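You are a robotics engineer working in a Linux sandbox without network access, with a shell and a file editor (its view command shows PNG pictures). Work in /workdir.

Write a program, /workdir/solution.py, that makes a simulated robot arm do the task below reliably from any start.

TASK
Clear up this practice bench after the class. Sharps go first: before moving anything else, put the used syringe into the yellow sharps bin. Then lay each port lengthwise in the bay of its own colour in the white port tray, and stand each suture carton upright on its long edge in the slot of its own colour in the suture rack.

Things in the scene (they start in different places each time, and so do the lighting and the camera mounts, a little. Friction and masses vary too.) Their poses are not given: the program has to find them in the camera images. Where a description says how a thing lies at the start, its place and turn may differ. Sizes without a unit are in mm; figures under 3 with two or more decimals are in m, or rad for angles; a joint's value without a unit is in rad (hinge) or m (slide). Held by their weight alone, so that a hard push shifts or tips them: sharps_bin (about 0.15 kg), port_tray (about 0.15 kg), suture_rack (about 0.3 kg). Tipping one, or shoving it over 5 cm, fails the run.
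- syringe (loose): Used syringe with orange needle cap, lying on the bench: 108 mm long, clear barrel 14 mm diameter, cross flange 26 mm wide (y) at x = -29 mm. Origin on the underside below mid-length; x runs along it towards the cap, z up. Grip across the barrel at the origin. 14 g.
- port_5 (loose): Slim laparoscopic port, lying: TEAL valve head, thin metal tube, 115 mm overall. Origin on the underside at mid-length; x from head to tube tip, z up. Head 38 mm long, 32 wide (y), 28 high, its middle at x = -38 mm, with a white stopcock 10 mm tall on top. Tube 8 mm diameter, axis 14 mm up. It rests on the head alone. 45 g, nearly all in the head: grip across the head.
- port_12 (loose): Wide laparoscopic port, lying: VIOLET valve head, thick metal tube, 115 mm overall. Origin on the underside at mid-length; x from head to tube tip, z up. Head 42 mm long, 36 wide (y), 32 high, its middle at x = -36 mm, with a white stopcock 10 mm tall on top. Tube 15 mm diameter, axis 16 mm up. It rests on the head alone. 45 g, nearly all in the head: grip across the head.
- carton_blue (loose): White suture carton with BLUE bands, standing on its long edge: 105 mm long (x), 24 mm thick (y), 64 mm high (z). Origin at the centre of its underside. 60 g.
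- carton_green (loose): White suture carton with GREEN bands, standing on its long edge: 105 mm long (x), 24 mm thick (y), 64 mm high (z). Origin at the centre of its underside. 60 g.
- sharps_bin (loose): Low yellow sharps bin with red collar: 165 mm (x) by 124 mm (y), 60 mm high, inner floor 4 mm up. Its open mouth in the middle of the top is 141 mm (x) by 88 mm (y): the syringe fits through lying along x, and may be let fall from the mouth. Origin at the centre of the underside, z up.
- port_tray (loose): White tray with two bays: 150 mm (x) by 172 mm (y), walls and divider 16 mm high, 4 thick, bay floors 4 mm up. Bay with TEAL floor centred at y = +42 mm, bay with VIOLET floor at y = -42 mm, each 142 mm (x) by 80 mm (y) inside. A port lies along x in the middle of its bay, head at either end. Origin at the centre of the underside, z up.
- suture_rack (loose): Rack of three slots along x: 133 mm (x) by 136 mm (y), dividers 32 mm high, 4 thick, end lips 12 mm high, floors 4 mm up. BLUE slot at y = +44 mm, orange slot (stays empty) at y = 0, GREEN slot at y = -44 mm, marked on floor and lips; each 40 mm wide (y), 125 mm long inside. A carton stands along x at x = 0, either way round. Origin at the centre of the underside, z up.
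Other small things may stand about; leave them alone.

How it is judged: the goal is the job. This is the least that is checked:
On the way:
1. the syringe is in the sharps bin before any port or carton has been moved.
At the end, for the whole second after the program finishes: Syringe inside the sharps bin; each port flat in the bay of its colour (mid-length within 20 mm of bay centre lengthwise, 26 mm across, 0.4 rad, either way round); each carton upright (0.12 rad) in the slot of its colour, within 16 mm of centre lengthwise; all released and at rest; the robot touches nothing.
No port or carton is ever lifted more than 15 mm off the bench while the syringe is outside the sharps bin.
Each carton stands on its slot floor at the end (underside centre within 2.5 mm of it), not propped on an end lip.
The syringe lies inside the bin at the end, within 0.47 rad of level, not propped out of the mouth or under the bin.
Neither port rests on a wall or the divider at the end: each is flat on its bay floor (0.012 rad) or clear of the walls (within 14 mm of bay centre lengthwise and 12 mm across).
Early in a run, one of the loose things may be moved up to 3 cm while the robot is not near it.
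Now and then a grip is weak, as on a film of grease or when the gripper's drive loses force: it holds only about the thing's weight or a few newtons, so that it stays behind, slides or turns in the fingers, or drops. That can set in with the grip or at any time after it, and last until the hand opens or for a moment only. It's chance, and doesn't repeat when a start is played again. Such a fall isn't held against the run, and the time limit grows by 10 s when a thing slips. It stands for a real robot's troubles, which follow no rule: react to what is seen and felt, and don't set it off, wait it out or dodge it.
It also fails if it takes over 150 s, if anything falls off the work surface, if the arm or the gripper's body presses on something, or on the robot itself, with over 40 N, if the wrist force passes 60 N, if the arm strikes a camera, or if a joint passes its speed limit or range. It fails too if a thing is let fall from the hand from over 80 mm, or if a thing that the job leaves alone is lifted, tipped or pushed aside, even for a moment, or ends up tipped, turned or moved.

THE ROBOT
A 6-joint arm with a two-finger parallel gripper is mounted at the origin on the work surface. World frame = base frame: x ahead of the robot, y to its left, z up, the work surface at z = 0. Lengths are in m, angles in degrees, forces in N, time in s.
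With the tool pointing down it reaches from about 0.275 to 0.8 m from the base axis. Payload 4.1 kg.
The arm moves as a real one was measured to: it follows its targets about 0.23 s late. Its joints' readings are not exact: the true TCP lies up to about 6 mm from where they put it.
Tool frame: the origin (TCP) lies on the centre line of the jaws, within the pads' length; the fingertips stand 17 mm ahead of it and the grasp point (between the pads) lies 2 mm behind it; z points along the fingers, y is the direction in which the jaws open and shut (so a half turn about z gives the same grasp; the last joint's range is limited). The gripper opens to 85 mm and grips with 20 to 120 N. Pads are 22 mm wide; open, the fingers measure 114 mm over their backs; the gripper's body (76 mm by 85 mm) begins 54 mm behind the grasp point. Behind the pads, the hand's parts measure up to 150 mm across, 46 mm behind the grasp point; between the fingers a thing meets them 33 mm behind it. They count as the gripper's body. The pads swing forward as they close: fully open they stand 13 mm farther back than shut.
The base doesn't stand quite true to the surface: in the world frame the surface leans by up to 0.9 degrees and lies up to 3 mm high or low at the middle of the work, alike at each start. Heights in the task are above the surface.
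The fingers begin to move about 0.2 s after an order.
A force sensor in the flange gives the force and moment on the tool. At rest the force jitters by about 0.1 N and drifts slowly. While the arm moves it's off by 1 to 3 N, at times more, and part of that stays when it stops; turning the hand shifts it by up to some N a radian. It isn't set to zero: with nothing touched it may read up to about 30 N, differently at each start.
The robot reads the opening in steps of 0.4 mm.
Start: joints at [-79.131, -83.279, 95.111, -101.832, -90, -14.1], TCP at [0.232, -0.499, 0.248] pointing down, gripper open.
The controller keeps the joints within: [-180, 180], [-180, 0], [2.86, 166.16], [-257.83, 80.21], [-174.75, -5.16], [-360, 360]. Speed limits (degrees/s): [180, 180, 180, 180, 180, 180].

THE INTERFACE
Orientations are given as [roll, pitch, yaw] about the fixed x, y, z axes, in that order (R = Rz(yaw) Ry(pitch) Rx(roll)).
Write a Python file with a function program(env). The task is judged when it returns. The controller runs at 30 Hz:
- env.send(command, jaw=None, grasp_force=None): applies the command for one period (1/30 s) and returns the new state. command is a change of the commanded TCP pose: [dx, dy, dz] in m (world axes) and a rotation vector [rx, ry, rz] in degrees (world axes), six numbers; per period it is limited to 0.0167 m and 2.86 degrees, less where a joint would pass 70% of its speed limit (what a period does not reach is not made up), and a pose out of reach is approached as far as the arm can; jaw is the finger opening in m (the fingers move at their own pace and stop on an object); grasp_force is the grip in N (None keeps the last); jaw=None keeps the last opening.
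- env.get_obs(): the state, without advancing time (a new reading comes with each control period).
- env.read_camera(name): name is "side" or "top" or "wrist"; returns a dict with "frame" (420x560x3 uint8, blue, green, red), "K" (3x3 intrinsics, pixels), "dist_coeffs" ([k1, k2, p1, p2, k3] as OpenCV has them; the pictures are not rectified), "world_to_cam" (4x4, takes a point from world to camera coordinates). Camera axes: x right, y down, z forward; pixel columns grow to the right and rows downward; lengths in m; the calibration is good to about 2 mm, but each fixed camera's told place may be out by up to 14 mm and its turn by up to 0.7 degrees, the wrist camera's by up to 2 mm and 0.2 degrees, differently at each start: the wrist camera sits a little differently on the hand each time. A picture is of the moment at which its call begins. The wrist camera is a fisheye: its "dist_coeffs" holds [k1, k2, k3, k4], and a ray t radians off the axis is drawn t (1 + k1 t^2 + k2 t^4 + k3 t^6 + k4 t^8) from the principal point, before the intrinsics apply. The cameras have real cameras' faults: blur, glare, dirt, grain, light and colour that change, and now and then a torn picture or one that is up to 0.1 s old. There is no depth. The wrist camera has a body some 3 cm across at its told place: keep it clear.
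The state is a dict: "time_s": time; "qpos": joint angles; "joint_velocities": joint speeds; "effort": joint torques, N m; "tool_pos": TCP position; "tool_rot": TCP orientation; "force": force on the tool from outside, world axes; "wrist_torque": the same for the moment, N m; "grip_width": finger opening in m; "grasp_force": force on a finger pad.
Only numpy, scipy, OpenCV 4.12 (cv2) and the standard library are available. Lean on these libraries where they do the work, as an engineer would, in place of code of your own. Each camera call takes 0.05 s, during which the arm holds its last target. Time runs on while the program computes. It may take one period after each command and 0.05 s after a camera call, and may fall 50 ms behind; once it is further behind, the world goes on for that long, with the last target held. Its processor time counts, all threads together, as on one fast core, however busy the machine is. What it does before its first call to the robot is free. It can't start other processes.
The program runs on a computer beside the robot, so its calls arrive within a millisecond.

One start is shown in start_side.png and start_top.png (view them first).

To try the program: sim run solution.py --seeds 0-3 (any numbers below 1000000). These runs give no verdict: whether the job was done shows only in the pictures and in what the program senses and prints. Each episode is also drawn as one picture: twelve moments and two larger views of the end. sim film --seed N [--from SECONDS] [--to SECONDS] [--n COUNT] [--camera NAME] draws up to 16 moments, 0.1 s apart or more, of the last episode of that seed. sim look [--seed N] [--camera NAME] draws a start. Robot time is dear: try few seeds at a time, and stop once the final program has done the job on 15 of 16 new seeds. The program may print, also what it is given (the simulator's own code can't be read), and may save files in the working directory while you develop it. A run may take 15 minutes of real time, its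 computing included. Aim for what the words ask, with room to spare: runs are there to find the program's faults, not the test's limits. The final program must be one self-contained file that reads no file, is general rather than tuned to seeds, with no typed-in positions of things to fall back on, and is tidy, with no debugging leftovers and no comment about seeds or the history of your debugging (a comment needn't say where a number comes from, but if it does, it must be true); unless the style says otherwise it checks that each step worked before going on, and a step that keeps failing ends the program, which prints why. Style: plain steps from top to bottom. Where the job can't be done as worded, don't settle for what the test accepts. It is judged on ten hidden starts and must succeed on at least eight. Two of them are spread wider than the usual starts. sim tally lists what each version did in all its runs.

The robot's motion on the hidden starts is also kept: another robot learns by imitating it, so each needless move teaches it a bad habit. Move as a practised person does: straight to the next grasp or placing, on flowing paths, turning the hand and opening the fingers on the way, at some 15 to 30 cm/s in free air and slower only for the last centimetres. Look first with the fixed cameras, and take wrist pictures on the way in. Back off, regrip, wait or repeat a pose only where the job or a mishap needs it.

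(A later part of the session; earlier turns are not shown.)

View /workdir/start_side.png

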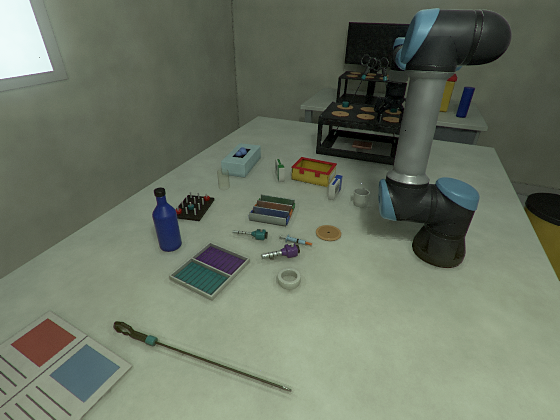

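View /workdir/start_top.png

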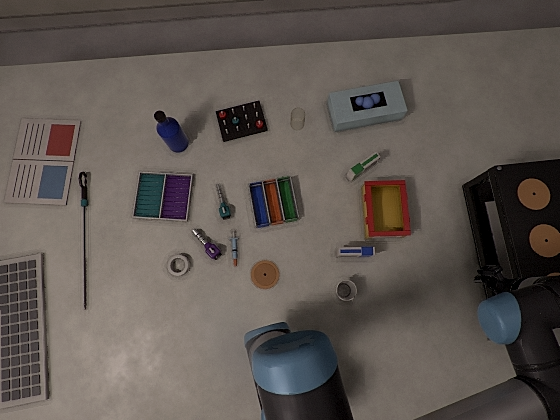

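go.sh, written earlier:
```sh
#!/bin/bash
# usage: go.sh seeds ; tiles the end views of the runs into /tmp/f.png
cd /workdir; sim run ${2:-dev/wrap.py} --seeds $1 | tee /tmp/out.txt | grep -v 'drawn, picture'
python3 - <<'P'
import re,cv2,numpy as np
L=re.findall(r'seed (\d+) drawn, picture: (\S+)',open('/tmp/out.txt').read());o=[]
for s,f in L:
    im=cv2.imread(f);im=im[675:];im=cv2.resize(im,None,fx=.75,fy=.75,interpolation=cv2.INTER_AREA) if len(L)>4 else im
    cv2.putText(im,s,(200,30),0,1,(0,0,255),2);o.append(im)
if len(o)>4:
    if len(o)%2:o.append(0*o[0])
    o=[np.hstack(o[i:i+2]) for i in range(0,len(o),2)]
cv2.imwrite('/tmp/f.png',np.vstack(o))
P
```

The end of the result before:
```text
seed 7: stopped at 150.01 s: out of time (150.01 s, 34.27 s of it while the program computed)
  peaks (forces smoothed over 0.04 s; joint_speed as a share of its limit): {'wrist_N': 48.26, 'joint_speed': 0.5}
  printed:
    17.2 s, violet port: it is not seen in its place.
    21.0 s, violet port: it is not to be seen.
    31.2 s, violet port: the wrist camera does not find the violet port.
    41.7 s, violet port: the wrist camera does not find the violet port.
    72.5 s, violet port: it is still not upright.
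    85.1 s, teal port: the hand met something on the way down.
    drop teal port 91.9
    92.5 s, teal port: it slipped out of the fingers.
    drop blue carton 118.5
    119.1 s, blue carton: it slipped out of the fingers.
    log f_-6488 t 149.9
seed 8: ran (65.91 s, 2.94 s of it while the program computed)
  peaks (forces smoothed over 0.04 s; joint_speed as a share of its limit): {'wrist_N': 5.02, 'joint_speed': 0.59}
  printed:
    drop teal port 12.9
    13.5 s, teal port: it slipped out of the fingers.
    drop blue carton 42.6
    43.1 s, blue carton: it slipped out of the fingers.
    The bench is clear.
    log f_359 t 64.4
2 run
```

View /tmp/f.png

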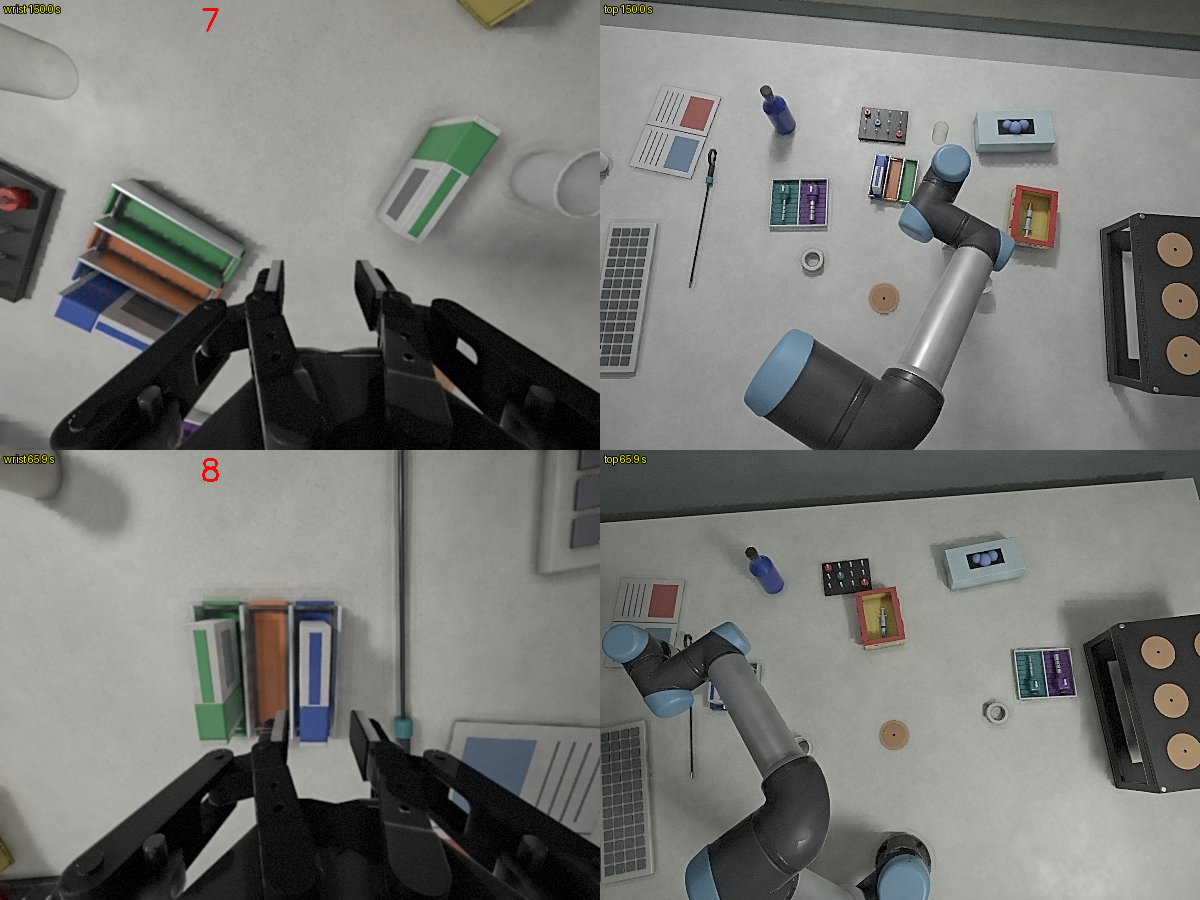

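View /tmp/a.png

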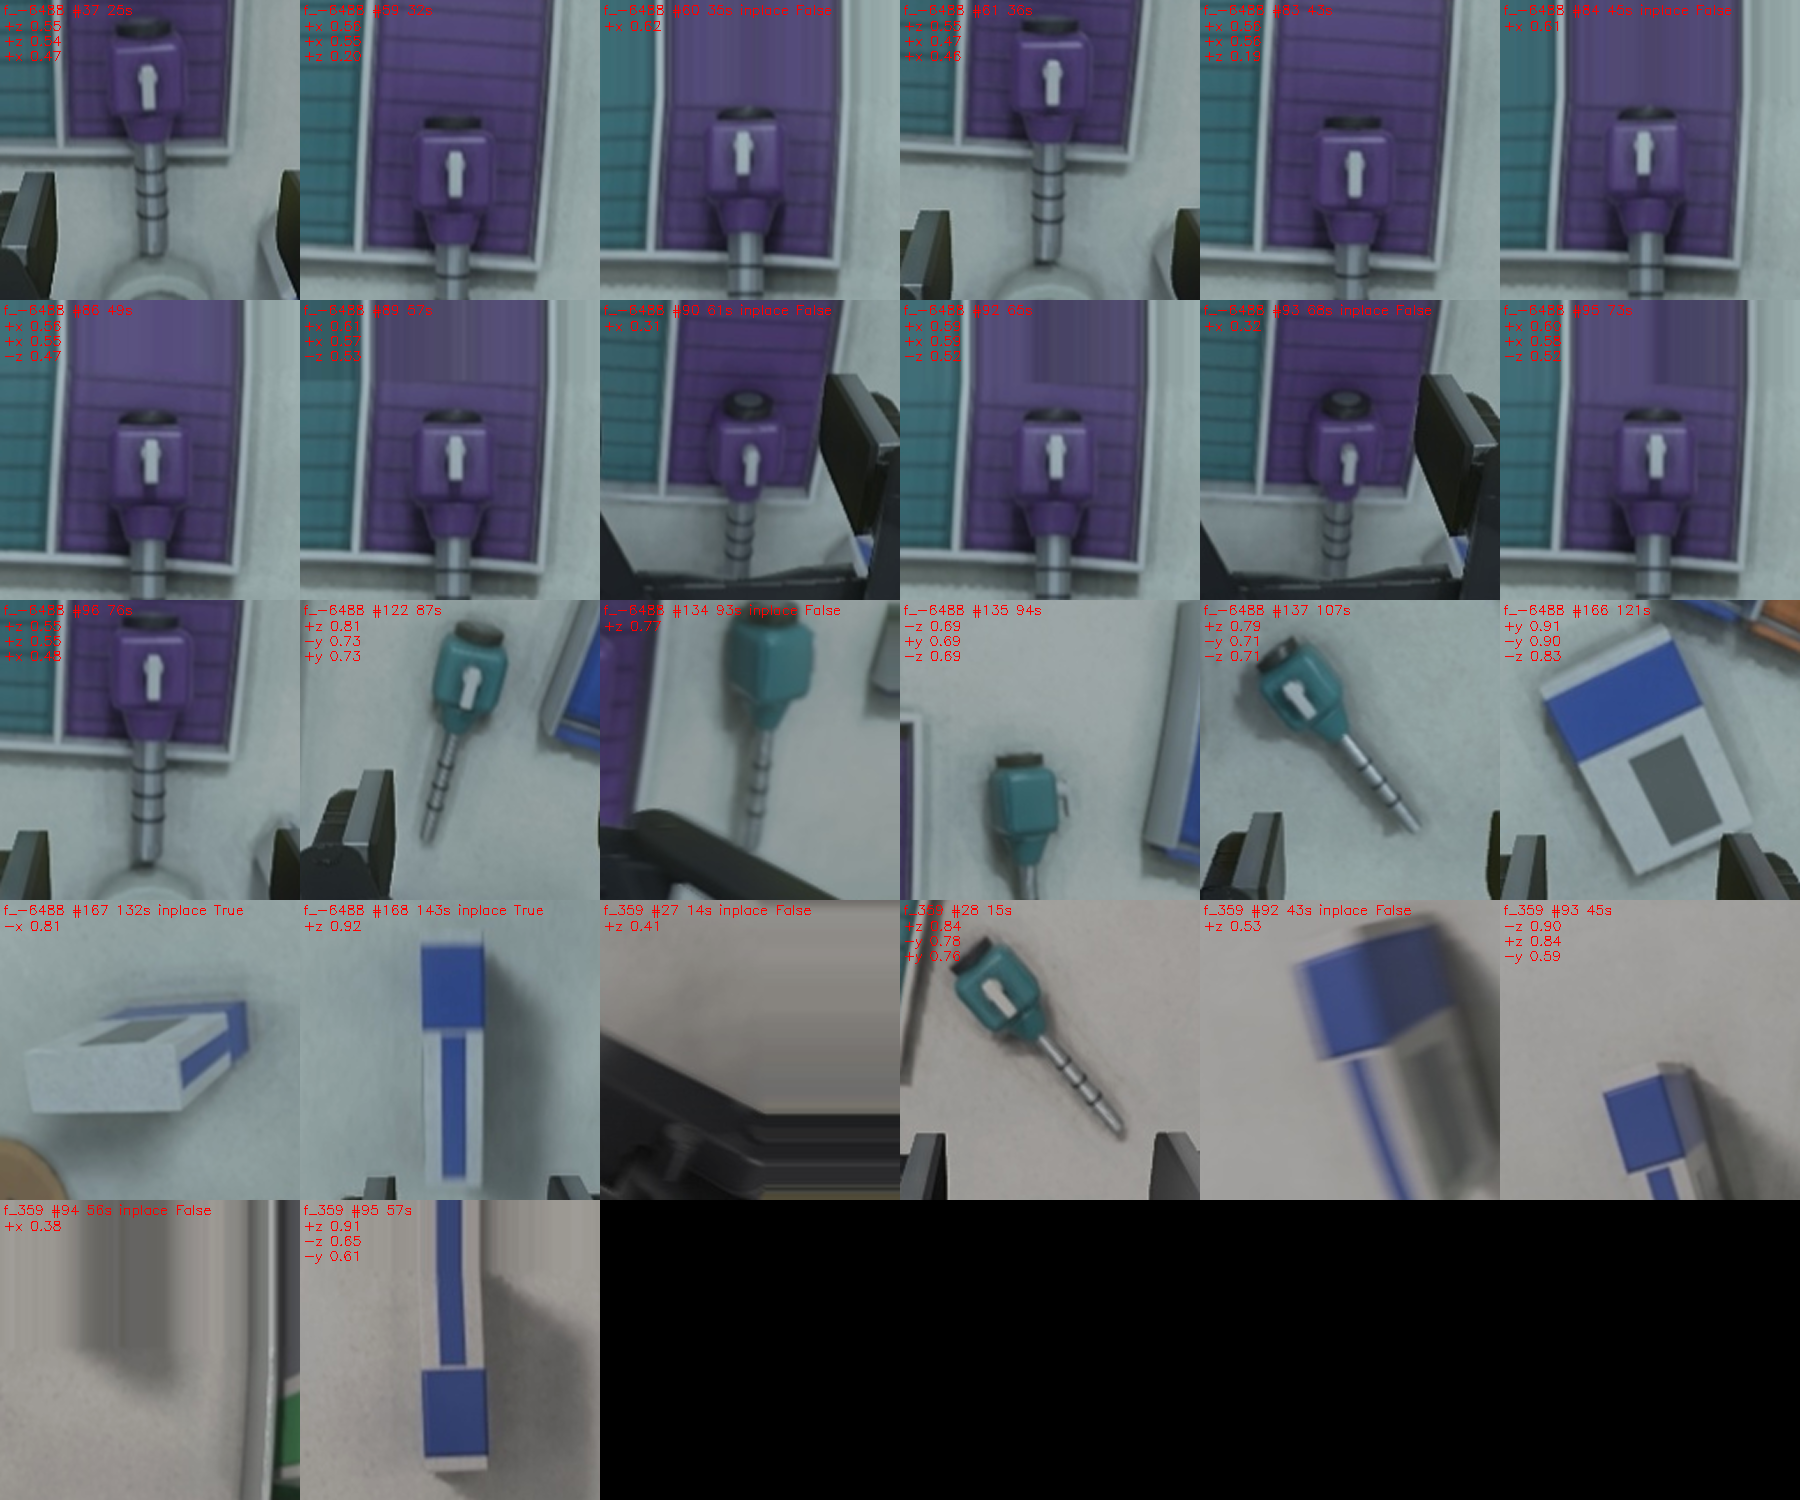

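```bash
cd /workdir && cat -n solution.py | sed -n 1,520p
```

```bash
cd /workdir && cat -n solution.py | sed -n 520,1100p
```

```bash
cd /workdir && ls dev dev/data | head -120; cat dev/wrap.py dev/go.sh dev/show.py dev/ov.py dev/t13.py dev/inj2.py dev/cfg.json
```

```text
     1	"""Clears the practice bench: syringe into the sharps bin, ports into the tray, cartons into the rack.
     2	
     3	Each thing has a small coloured 3-D model. The fixed cameras find the models roughly, and wrist
     4	pictures taken on the way in correct them. Motions are overlapping smooth strokes. The job itself
     5	is in program(), at the end. Lengths are in m (models in mm), angles in degrees.
     6	"""
     7	import itertools
     8	import operator
     9	from collections import namedtuple
    10	
    11	import cv2
    12	import numpy as np
    13	from scipy.optimize import minimize
    14	from scipy.signal import fftconvolve
    15	from scipy.spatial.transform import Rotation
    16	
    17	MM = 0.001
    18	PERIOD = 1 / 30
    19	SPEED, RISE_SPEED, ENTRY_SPEED = 0.29, 0.22, 0.09  # peak speeds, m/s
    20	TURN_RATE = 64          # degrees/s
    21	RAMP = 0.42             # time to reach peak speed, s
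    22	LOOK_HEIGHT = 0.15      # TCP height of the empty hand between things
    23	CARRY_HEIGHT = 0.09     # under a carried thing
    24	ENTRY = 0.04            # the slow last part of a descent
    25	FLOOR = 0.004           # height of the containers' floors
    26	DROP = 0.0015           # a thing is let go this far above its floor
    27	SPARE = 0.018           # how much wider than a thing the fingers come down on it
    28	RELEASE = 0.013         # how far the fingers open to let go
    29	TURNING_HEIGHT = 0.19   # TCP height for looking for a lost thing and for turning it
    30	MOST_TILT = 52
    31	GRIP_FORCE = 20
    32	TOUCH_FORCE = 9
    33	ROOM = 0.008            # wanted between the hand and other things
    34	SEEN, SURE = 0.55, 0.68  # least correlations for an expected and for an unexpected sighting
    35	ATTEMPTS = 6
    36	
    37	
    38	class Mishap(Exception):
    39	    """A step did not work."""
    40	
    41	
    42	# ---------------------------------------------------------------- geometry
    43	
    44	def pose(position=(0, 0, 0), angles=(0, 0, 0)):
    45	    """4x4 pose from a position and roll, pitch, yaw."""
    46	    matrix = np.eye(4)
    47	    matrix[:3, :3] = Rotation.from_euler("xyz", angles, degrees=True).as_matrix()
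    48	    matrix[:3, 3] = position
    49	    return matrix
    50	
    51	
    52	def apply(matrix, points):
    53	    return np.asarray(points) @ matrix[:3, :3].T + matrix[:3, 3]
    54	
    55	
    56	def relative(frame, matrix):
    57	    return np.linalg.solve(frame, matrix)
    58	
    59	
    60	def turned(matrix, rotation_vector, pivot):
    61	    """The pose turned about a point."""
    62	    turn = np.eye(4)
    63	    turn[:3, :3] = cv2.Rodrigues(np.radians(rotation_vector))[0]
    64	    turn[:3, 3] = pivot - turn[:3, :3] @ pivot
    65	    return turn @ matrix
    66	
    67	
    68	def shifted(matrix, offset):
    69	    matrix = matrix.copy()
    70	    matrix[:len(offset), 3] += offset
    71	    return matrix
    72	
    73	
    74	def alike(first, second, distance, degrees):
    75	    step = relative(first, second)
    76	    return (np.linalg.norm(step[:3, 3]) < distance
    77	            and (np.trace(step[:3, :3]) - 1) / 2 > np.cos(np.radians(degrees)))
    78	
    79	
    80	def bench_z(place):
    81	    """Height of the bench in the arm's own readings, calibrated by touching it with the fingertips."""
    82	    x, y = place[:2]
    83	    return (2.2 + 4.6 * x - 1.2 * y + 7.8 * (x * x + y * y)) * MM
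    84	
    85	
    86	def ring(centre, radius, height):
    87	    turn = np.arange(24) * np.pi / 12
    88	    return np.c_[centre[0] + radius * np.cos(turn), centre[1] + radius * np.sin(turn),
    89	                 np.full(24, bench_z(centre) + height)]
    90	
    91	
    92	# ---------------------------------------------------------------- the hand's shape
    93	
    94	WRIST_CAMERA = np.array([0.0725, -0.013, -0.1255])  # in the tool frame
    95	
    96	
    97	def fingertip_z(opening):
    98	    """The pads swing back on their links as they open."""
    99	    return np.sqrt(0.0575 ** 2 - (opening / 2 - 0.006) ** 2) - 0.0405
   100	
   101	
   102	def hand_outline(opening):
   103	    """Rows of (tool z, inner y, outer y, half x) for one half of the hand, from the fingertip back."""
   104	    half, tip = opening / 2 / MM, fingertip_z(opening) / MM
   105	    return np.array([(tip, half, half + 10, 11), (tip - 15, half, half + 14.5, 11),
   106	                     (tip - 36, half, half + 27, 13), (tip - 48, half - 3, half + 33, 19),
   107	                     (-62, 10, 70, 19), (-63, 0, 70, 19), (-88, 0, 68, 38)]) * MM
   108	
   109	
   110	def hand_bodies(opening):
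   111	    """The hand as convex bodies in the tool frame."""
   112	    return [np.array([(x * row[3], side * y, row[0]) for row in rows for y in row[1:3] for x in (-1, 1)])
   113	            for rows in itertools.pairwise(hand_outline(opening)) for side in (-1, 1)]
   114	
   115	
   116	def clearance(hand, opening, obstacles):
   117	    """Least distance from the hand and its camera to the obstacle points; negative if they overlap."""
   118	    points = apply(np.linalg.inv(hand), obstacles)
   119	    z, _, half_y, half_x = hand_outline(opening)[::-1].T
   120	    to_hand = np.max([np.abs(points[:, 0]) - np.interp(points[:, 2], z, half_x),
   121	                      np.abs(points[:, 1]) - np.interp(points[:, 2], z, half_y),
   122	                      points[:, 2] - z[-1]], axis=0)
   123	    to_camera = np.linalg.norm(points - WRIST_CAMERA, axis=1) - 0.035
   124	    return min(to_hand.min(), to_camera.min())
   125	
   126	
   127	# ---------------------------------------------------------------- models of the things
   128	
   129	BENCH = (128, 128, 128)  # colours are blue, green, red, relative to the bench
   130	SHINE, WHITE, STEEL, GREY, DARK, BLACK = ((level,) * 3 for level in (180, 150, 100, 70, 50, 35))
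   131	TEAL, VIOLET, BLUE, GREEN = (78, 80, 32), (90, 34, 68), (120, 58, 42), (56, 96, 46)
   132	ORANGE, RED, YELLOW, CLEAR = (48, 80, 145), (42, 42, 145), (40, 105, 118), (150, 134, 108)
   133	GLITTER = (255,)  # a fourth colour value: the part is full of edges, whether it looks dark or bright
   134	UP = (0, 0, 1)
   135	
   136	# A convex body, or a flat marking that is seen only from the side it faces. Higher layers are painted later.
   137	Part = namedtuple("Part", "colour points facing layer", defaults=[None, 1])
   138	
   139	
   140	def span(middle, size):
   141	    return middle - size / 2, middle + size / 2
   142	
   143	
   144	def box(colour, xs, ys, zs, facing=None):
   145	    return Part(colour, np.array(list(itertools.product(xs, ys, zs))) * MM, facing, 2 if facing else 1)
   146	
   147	
   148	def rod(colour, xs, diameters, z):
   149	    turn = np.arange(8) * np.pi / 4
   150	    ends = [np.c_[np.full(8, x), d / 2 * np.cos(turn), z + d / 2 * np.sin(turn)]
   151	            for x, d in zip(xs, np.broadcast_to(diameters, 2))]
   152	    return Part(colour, np.vstack(ends) * MM)
   153	
   154	
   155	class Thing:
   156	    """A model and its believed pose. `mark` is (colour, place, size) of its most telling patch of colour."""
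   157	    cell = 2.5 * MM         # resolution at which it is compared with pictures
   158	    least_shown = 0.18      # share of its contrast that must be in view
   159	
   160	    def __init__(self, name, parts, mark):
   161	        self.name, self.parts = name, parts
   162	        self.mark_colour, self.mark, self.mark_size = mark[0], np.array(mark[1]) * MM, mark[2] * MM
   163	        self.points = np.vstack([part.points for part in parts])
   164	        ends = np.cumsum([0] + [len(part.points) for part in parts])
   165	        self.rows = [slice(*pair) for pair in itertools.pairwise(ends)]
   166	        self.bounds = np.array([(part.points.min(0), part.points.max(0)) for part in parts])
   167	        self.low, self.high = self.points.min(0), self.points.max(0)
   168	        self.middle = (self.low + self.high) / 2
   169	        self.edges = np.vstack([np.linspace(a, b, 24) for bounds in self.bounds for a, b in
   170	                                itertools.combinations(itertools.product(*bounds.T), 2)
   171	                                if np.count_nonzero(np.subtract(a, b)) == 1])
   172	        self.edges = np.unique(np.round(self.edges / (2 * MM)), axis=0) * 2 * MM
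   173	        self.pose = None
   174	        self.last_fit = None        # latest wrist fit, waiting for a second one to agree
   175	        self.seen_at = self.confirmed_at = -np.inf
   176	
   177	    def centre(self):
   178	        return apply(self.pose, self.middle)
   179	
   180	    def turns(self, at, yaws):
   181	        """The pose turned about the colour mark by each of the angles."""
   182	        return [turned(at, (0, 0, yaw), apply(at, self.mark)) for yaw in yaws]
   183	
   184	    def covers(self, point, margin=0.0):
   185	        local = apply(np.linalg.inv(self.pose), point)[:2]
   186	        return bool(np.all((local > self.low[:2] - margin) & (local < self.high[:2] + margin)))
   187	
   188	    def resting(self, at, height=0.0):
   189	        """The pose raised or lowered until the thing's lowest point is `height` above the bench."""
   190	        return shifted(at, (0, 0, bench_z(apply(at, self.middle)) + height - apply(at, self.points)[:, 2].min()))
   191	
   192	
   193	# Where an item belongs: container, y in it, floor colour, release height, and tolerances along and across.
   194	Berth = namedtuple("Berth", "container y colour height along across")
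   195	
   196	
   197	class Item(Thing):
   198	    """A thing to put away. The pads take it by `body` (a box) and reach `depth` below that box's top."""
   199	    cell = 1.5 * MM
   200	    least_shown = 0.4
   201	
   202	    def __init__(self, name, parts, mark, body, depth, leans, attitudes, berth):
   203	        super().__init__(name, parts, mark)
   204	        self.body, self.depth, self.leans = body.points, depth * MM, leans
   205	        self.attitudes, self.berth = attitudes, berth
   206	        self.in_hand = None         # its pose in the tool frame while it is held
   207	        self.stowed = False
   208	
   209	    def upright(self):
   210	        return self.pose[2, 2] > 0.7
   211	
   212	    def on_end(self):
   213	        return abs(self.pose[2, 0]) > 0.7
   214	
   215	
   216	UPRIGHT, ON_SIDE, ON_OTHER_SIDE = (0, 0, 0), (90, 0, 0), (-90, 0, 0)
   217	ON_END, ON_OTHER_END, INVERTED = (0, -90, 0), (0, 90, 0), (180, 0, 0)
   218	ON_STOPCOCK = (146, 0, 0), (-146, 0, 0)
   219	
   220	
   221	def make_bin():
   222	    collar = ([box(RED, span(x, 12), span(0, 124), [60], UP) for x in (-76.5, 76.5)]
   223	              + [box(RED, span(0, 165), span(y, 18), [60], UP) for y in (-53, 53)])
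   224	    return Thing("sharps bin", [box(YELLOW, span(0, 165), span(0, 124), (0, 60))] + collar, (YELLOW, (0, 0, 50), 80))
   225	
   226	
   227	def make_tray():
   228	    walls = [(span(x, 4), span(0, 172)) for x in (-73, 73)] + [(span(0, 150), span(y, 4)) for y in (-84, 0, 84)]
   229	    parts = ([box(colour, span(0, 142), span(y, 80), (0, 4)) for colour, y in ((TEAL, 42), (VIOLET, -42))]
   230	             + [box(GREY, xs, ys, (4, 16)) for xs, ys in walls] + [box(WHITE, xs, ys, [16], UP) for xs, ys in walls])
   231	    return Thing("port tray", parts, (VIOLET, (0, -42, 8), 80))
   232	
   233	
   234	def make_rack():
   235	    parts = []
   236	    for colour, y in ((BLUE, 44), (ORANGE, 0), (GREEN, -44)):
   237	        parts.append(box(colour, span(0, 118), span(y, 31), [4]))
   238	        parts += [box(colour, span(x, 4.5), span(y, 36), (0, 13)) for x in (-68.8, 68.8)]
   239	    for x in (-64.5, 64.5):
   240	        parts += [box(GREY, span(x, 4), span(0, 128), (4, 12)), box(WHITE, span(x, 4), span(0, 128), [12], UP)]
   241	    for y in (-66, -22, 22, 66):
   242	        parts += [box(GREY, span(0, 133), span(y, 4), (4, 32)), box(WHITE, span(0, 133), span(y, 4), [32], UP)]
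   243	    parts.append(box(DARK, span(0, 125), span(0, 128), [3])._replace(layer=0))
   244	    return Thing("suture rack", parts, (GREEN, (0, -44, 12), 50))
   245	
   246	
   247	def make_bottle():
   248	    body = np.vstack([ring((0, 0), 0.033, 0), ring((0, 0), 0.033, 0.125), ring((0, 0), 0.014, 0.155)])
   249	    parts = [Part(BLUE, body), box(BLUE, (-11, 11), (-11, 11), (155, 178)), box(BLACK, (-13, 13), (-13, 13), (178, 195))]
   250	    return Thing("bottle", parts, (BLUE, (0, 0, 85), 70))
   251	
   252	
   253	def make_syringe(sharps_bin):
   254	    parts = [rod(ORANGE, (33, 54), (9, 6), 7), rod(CLEAR, (9, 33), 14, 7), rod(BLACK, (4, 9), 14, 7),
   255	             rod(CLEAR, (-28, 4), 14, 7), box(CLEAR, (-31, -28), (-13, 13), (2, 12)),
   256	             rod(WHITE, (-51, -31), 6, 7), rod(STEEL, (-54, -51), 14, 7)]
   257	    return Item("syringe", parts, (ORANGE, (43, 0, 7), 10), box(None, (-20, 20), (-7, 7), (0, 14)), 11.5,
   258	                (5, 10), [UPRIGHT], Berth(sharps_bin, 0, YELLOW, 0.036, 0.035, 0.055))
   259	
   260	
   261	def make_port(name, colour, length, width, height, tube, tray, y):
   262	    front, axis = length - 57.5, height / 2
   263	    head = np.vstack([box(colour, (-52, front), span(0, width - 8), (0, height)).points,
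   264	                      box(colour, (-49, front - 3), span(0, width), (4, height - 4)).points])
   265	    parts = [Part(colour, head), rod(BLACK, (-57.5, -52), height - 7, axis),
   266	             rod(colour, (front, front + 13), (tube + 10, tube + 3), axis),
   267	             box(WHITE + GLITTER, span(front - 18, 19), (-3, 3), (height + 6, height + 10)),
   268	             box(STEEL + GLITTER, span(front - 18, 7), (-3.5, 3.5), (height, height + 6))]
   269	    parts.append(rod(GREY + GLITTER, (front + 13, 57.5), tube, axis))
   270	    parts += [rod(SHINE + GLITTER, xs, 0.55 * tube, axis)._replace(layer=2)
   271	              for xs in ((front + 13, 12.5), (14.5, 25), (27, 37), (39, 57.5))]
   272	    return Item(name, parts, (colour, (front - 15, 0, axis + 4), height),
   273	                box(None, (-57.5, front), span(0, width), (0, height)), height - 12, (6, 12, 17),
   274	                [UPRIGHT, ON_SIDE, ON_OTHER_SIDE, ON_END, *ON_STOPCOCK],
   275	                Berth(tray, y * MM, colour, FLOOR + DROP, 0.012, 0.011))
   276	
   277	
   278	def make_carton(name, colour, rack, y):
   279	    ys, zs = (-12, 12), (0, 64)
   280	    parts = [box(WHITE, (-52.5, 12.6), ys, zs), box(colour, (12.6, 46), ys, zs), box(WHITE, (46, 52.5), ys, zs),
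   281	             box(colour, (-48, 11), (-4.8, 4.8), [64], UP)]
   282	    parts += [box(GREY, (-42, 4), [12 * side], (16, 48), (0, side, 0)) for side in (-1, 1)]
   283	    return Item(name, parts, (colour, (29, 0, 64), 24), box(None, (-52.5, 52.5), ys, zs), 29, (),
   284	                [UPRIGHT, ON_SIDE, ON_OTHER_SIDE, ON_END, ON_OTHER_END, INVERTED],
   285	                Berth(rack, y * MM, GREY, FLOOR + DROP, 0.0055, 0.009))
   286	
   287	
   288	# ---------------------------------------------------------------- matching models to pictures
   289	
   290	# Red against green, blue against yellow, and brightness.
   291	TO_FEATURES = np.array([[0, -0.9, 0.9], [0.8, -0.4, -0.4], [0.13, 0.13, 0.13]], np.float32) / 128
   292	
   293	# `score` is the correlation of model and picture; `merit` also counts how much of the picture is explained.
   294	Fit = namedtuple("Fit", "score merit pose")
   295	NO_FIT = Fit(0.0, 0.0, None)
   296	by_score = operator.attrgetter("score")
   297	
   298	
   299	def best(fits):
   300	    """The best of several explanations of the same part of a picture."""
   301	    return max(fits, key=lambda fit: fit.merit, default=NO_FIT)
   302	
   303	
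   304	def features_of(colours, to_features, glitter=0.0):
   305	    """Two colour channels, brightness, and edges, which show metal and white parts against the grey bench."""
   306	    features = cv2.transform(colours.astype(np.float32), to_features)
   307	    edges = cv2.morphologyEx(features[..., 2], cv2.MORPH_GRADIENT, np.ones((3, 3)))
   308	    return cv2.merge([features, 0.26 * np.clip(edges / 0.16, glitter, 1)])
   309	
   310	
   311	class View:
   312	    """One picture with its calibration, white-balanced on the bench."""
   313	
   314	    def __init__(self, shot, lens=cv2, hidden=()):
   315	        self.K, self.distortion = np.array(shot["K"]), np.array(shot["dist_coeffs"], float)
   316	        self.to_camera, self.lens = np.array(shot["world_to_cam"]), lens
   317	        self.centre = np.linalg.inv(self.to_camera)[:3, 3]
   318	        self.picture = cv2.cvtColor(shot["frame"], cv2.COLOR_BGR2BGRA)
   319	        for points in hidden:
   320	            self.hide(points, 5)
   321	        sample = self.picture[::8, ::8]
   322	        sample = sample[sample[..., 3] > 0, :3].astype(np.float32) + 1
   323	        tint = np.ptp(sample, axis=1) / sample.max(1)
   324	        self.to_features = TO_FEATURES * (BENCH / np.median(sample[tint <= np.quantile(tint, 0.6)], axis=0))
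   325	
   326	    def hide(self, points, pad=1):
   327	        """Blanks the part of the picture that a convex body fills."""
   328	        local = apply(self.to_camera, points)
   329	        local = local[local[:, 2] > 0.01]
   330	        if len(local):
   331	            pixels = self.lens.projectPoints(local[None], np.zeros(3), np.zeros(3), self.K, self.distortion)[0]
   332	            hull = cv2.convexHull(np.clip(pixels.reshape(-1, 2), -5000, 5000).astype(np.int32))
   333	            cv2.fillConvexPoly(self.picture, hull, (0, 0, 0, 0))
   334	            cv2.polylines(self.picture, [hull], True, (0, 0, 0, 0), 2 * pad)
   335	
   336	    def sample(self, grid, size):
   337	        """Features and visibility on a level plane; `grid` takes (column, row, 1) to the world."""
   338	        rays = self.to_camera[:3, :3] @ grid
   339	        rays[:, 2] += self.to_camera[:3, 3]
   340	        maps = self.lens.initUndistortRectifyMap(self.K, self.distortion, np.eye(3), np.linalg.inv(rays),
   341	                                                 tuple(size), cv2.CV_32FC1)
   342	        flat = cv2.remap(self.picture, *maps, cv2.INTER_LINEAR)
   343	        seen = cv2.erode(flat[..., 3], np.ones((3, 3))) == 255
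   344	        features = features_of(flat[..., :3], self.to_features)
   345	        if seen.any():
   346	            features[~seen] = cv2.mean(features, seen.view(np.uint8))
   347	        return cv2.GaussianBlur(features, (5, 5), 0.7), seen
   348	
   349	
   350	class Window:
   351	    """A level rectangle round a thing, on which picture and model are compared."""
   352	
   353	    def __init__(self, view, thing, at, cell, margin=0.007):
   354	        self.view, self.cell = view, cell
   355	        self.origin = apply(at, thing.mark)
   356	        along = at[:2, 0] if abs(at[2, 0]) < 0.9 else at[:2, 2]
   357	        self.axes = np.array([along, (-along[1], along[0])]).T * cell / np.linalg.norm(along)
   358	        outline = np.clip(self.cells(apply(at, thing.points)), -150, 150)
   359	        corner = outline.min(0) - margin / cell
   360	        self.size = np.ceil(outline.max(0) + margin / cell - corner).astype(int) + 1
   361	        self.origin[:2] += self.axes @ corner
   362	        self.cell_angle = cell / (view.centre[2] - self.origin[2])
   363	        pixel = np.linalg.norm(view.centre - self.origin) / view.K[0, 0]
   364	        self.blur = np.hypot(0.7, 0.5 * pixel / cell)
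   365	
   366	    def cells(self, points):
   367	        eye, rays = self.view.centre, points - self.view.centre
   368	        hits = eye[:2] + rays[:, :2] * (self.origin[2] - eye[2]) / np.minimum(rays[:, 2:], -0.01)
   369	        return (hits - self.origin[:2]) @ self.axes / self.cell ** 2
   370	
   371	    def observed(self, border=0):
   372	        grid = np.c_[np.vstack([self.axes, (0, 0)]), self.origin]
   373	        grid[:2, 2] -= self.axes @ (border, border)
   374	        return self.view.sample(grid, self.size + 2 * border)
   375	
   376	    def canvas(self, colour):
   377	        """A plain background at threefold resolution."""
   378	        canvas = np.empty((*(self.size[::-1] * 3), 4), np.uint8)
   379	        return cv2.rectangle(canvas, (0, 0), self.size * 3, colour, -1)
   380	
   381	    def paint(self, canvas, thing, at):
   382	        """Paints a model layer by layer, far to near."""
   383	        eye = apply(np.linalg.inv(at), self.view.centre)
   384	        distance = np.linalg.norm(eye - np.clip(eye, thing.bounds[:, 0], thing.bounds[:, 1]), axis=1)
   385	        corners = ((self.cells(apply(at, thing.points)) * 3 + 1) * 16).astype(np.int32)
   386	        for i in np.lexsort((-distance, [part.layer for part in thing.parts])):
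   387	            part = thing.parts[i]
   388	            if not part.facing or (eye - part.points[0]) @ part.facing > 0:
   389	                cv2.fillConvexPoly(canvas, cv2.convexHull(corners[thing.rows[i]]), part.colour, shift=4)
   390	        return canvas
   391	
   392	    def expected(self, canvas):
   393	        """The features that the camera would show of a painting."""
   394	        small = cv2.resize(canvas, self.size, interpolation=cv2.INTER_AREA)
   395	        return cv2.GaussianBlur(features_of(small[..., :3], TO_FEATURES, small[..., 3] / np.float32(255)),
   396	                                (0, 0), self.blur)
   397	
   398	
   399	def correlation(picture, seen, model):
   400	    """At every place in the picture: the correlation with the model's visible part, and the picture's contrast."""
   401	    rows, columns = model.shape[:2]
   402	
   403	    def windows(total):
   404	        return total[rows:, columns:] - total[rows:, :-columns] - total[:-rows, columns:] + total[:-rows, :-columns]
   405	
   406	    def slid(image, kernel):
   407	        return fftconvolve(image, kernel[::-1, ::-1], "valid", axes=(0, 1))
   408	
   409	    mask = seen[..., None].astype(np.float32)
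   410	    picture, model = picture * mask, model - np.float32(cv2.mean(model))
   411	    power = (model ** 2).sum(2, keepdims=True)
   412	    count = windows(cv2.integral(mask)) + 1e-3
   413	    sums, squares = map(windows, cv2.integral2(picture))
   414	    product, energy = slid(picture, model).sum(2), power.sum()
   415	    if not seen.all():
   416	        shown = slid(mask, np.dstack([model, power]))
   417	        product -= (sums * shown[..., :-1]).sum(2) / count
   418	        energy = shown[..., -1] - (shown[..., :-1] ** 2).sum(2) / count
   419	    contrast = squares.sum(2) - (sums ** 2).sum(2) / count + 0.01 * power.sum()
   420	    return product / np.sqrt(contrast * np.maximum(energy, Thing.least_shown * power.sum())), contrast
   421	
   422	
   423	def search(view, thing, guesses, reach, backdrop=BENCH, coarseness=1.8):
   424	    """The best of the guessed poses, each slid up to `reach` along the bench."""
   425	    fits, cell = [], coarseness * thing.cell
   426	    border = int(reach / cell)
   427	    for guess in guesses:
   428	        window = Window(view, thing, guess, cell)
   429	        picture, seen = window.observed(border)
   430	        if seen.any():
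   431	            model = window.expected(window.paint(window.canvas(backdrop), thing, guess))
   432	            scores, contrast = correlation(picture, seen, model)
   433	            _, score, _, (column, row) = cv2.minMaxLoc(scores)
   434	            fits.append(Fit(score, score ** 4 * contrast[row, column] * window.cell_angle ** 2,
   435	                            shifted(guess, window.axes @ (column - border, row - border))))
   436	    return best(fits)
   437	
   438	
   439	def refine(view, thing, at, behind=None):
   440	    """Slides and turns the pose until the model correlates best with the picture.
   441	
   442	    What a container `behind` the thing explains is first taken out of both.
   443	    """
   444	    if at is None:
   445	        return NO_FIT
   446	    window = Window(view, thing, at, thing.cell)
   447	    picture, seen = window.observed()
   448	    visible = np.flatnonzero(seen)
   449	    if len(visible) < 0.15 * seen.size:
   450	        return NO_FIT
   451	    evenly = np.full(len(visible), 1 / len(visible), np.float32)
   452	    pivot = apply(at, (thing.middle + thing.mark) / 2)
   453	    background = window.canvas(BENCH)
   454	    if behind:
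   455	        window.paint(background, behind, behind.pose)
   456	
   457	    def centred(image):
   458	        values = image.reshape(-1, 4).take(visible, axis=0)
   459	        return (values - evenly @ values).ravel()
   460	
   461	    def foreground(image):
   462	        values = centred(image)
   463	        return values - pattern * (pattern @ values / (pattern @ pattern + 0.1))
   464	
   465	    def moved(amounts):
   466	        return shifted(turned(at, (0, 0, 3.5 * amounts[2]), pivot), 1.3 * thing.cell * amounts[:2])
   467	
   468	    def mismatch(amounts):
   469	        model = foreground(window.expected(window.paint(background.copy(), thing, moved(amounts))))
   470	        return -(picture @ model) / (contrast * np.linalg.norm(model) + 1e-6)
   471	
   472	    pattern = window.expected(background)
   473	    signal = ((window.expected(window.paint(background.copy(), thing, at)) - pattern) ** 2).sum(2)
   474	    if signal[seen].sum() < thing.least_shown * signal.sum():
   475	        return NO_FIT
   476	    pattern = centred(pattern)
   477	    picture = foreground(picture)
   478	    contrast = np.linalg.norm(picture)
   479	    simplex = np.vstack([np.zeros(3), np.eye(3)]) - 0.25
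   480	    result = minimize(mismatch, simplex[0], method="Nelder-Mead",
   481	                      options=dict(initial_simplex=simplex, maxfev=40, xatol=0.15, fatol=0.01))
   482	    return Fit(-result.fun, result.fun ** 4 * (contrast * window.cell_angle) ** 2, moved(result.x))
   483	
   484	
   485	def bench_map(view, height, cell):
   486	    """Features of the whole work area seen from above, and the grid that takes its cells to the world."""
   487	    grid = np.array([[cell, 0, 0.2], [0, cell, -0.64], [0, 0, height]])
   488	    return view.sample(grid, (int(0.68 / cell), int(1.28 / cell)))[0], grid
   489	
   490	
   491	def colour_spots(view, thing, count):
   492	    """The places that look most like the thing's colour mark."""
   493	    cell = 0.004
   494	    features, grid = bench_map(view, thing.mark[2] + 0.006, cell)
   495	    colour = features[..., :2] / np.maximum(features[..., 2:3], 0.2)
   496	    wanted = (TO_FEATURES @ thing.mark_colour)[:2]
   497	    wanted /= np.linalg.norm(wanted)
   498	    likeness = np.maximum(colour @ wanted - np.abs(colour @ (-wanted[1], wanted[0])), 0).astype(np.float32)
   499	    spread = thing.mark_size / cell / 3
   500	    likeness = cv2.GaussianBlur(likeness, (0, 0), spread) - cv2.GaussianBlur(likeness, (0, 0), 2 * spread)
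   501	    rows, columns = np.nonzero((likeness == cv2.dilate(likeness, np.ones((9, 9)))) & (likeness > 0))
   502	    return [grid @ (columns[i], rows[i], 1) for i in np.argsort(-likeness[rows, columns])[:count]]
   503	
   504	
   505	def fit_at(view, thing, spot, reach, attitude=UPRIGHT, height=0.0, backdrop=BENCH):
   506	    """The best rough pose, at any turn, that has the thing's colour mark within `reach` of the spot."""
   507	    start = pose(angles=attitude)
   508	    start = thing.resting(shifted(start, spot - apply(start, thing.mark)), height)
   509	    return search(view, thing, thing.turns(start, range(0, 360, 15)), reach, backdrop)
   510	
   511	
   512	def find(view, thing, count=7):
   513	    """Looks for an upright thing anywhere on the bench."""
   514	    fit = NO_FIT
   515	    for spot in colour_spots(view, thing, count):
   516	        fit = max(fit, fit_at(view, thing, spot, 0.008 + thing.mark_size / 3), key=by_score)
   517	        if fit.score > SURE:
   518	            break
   519	    return refine(view, thing, fit.pose)
   520
```

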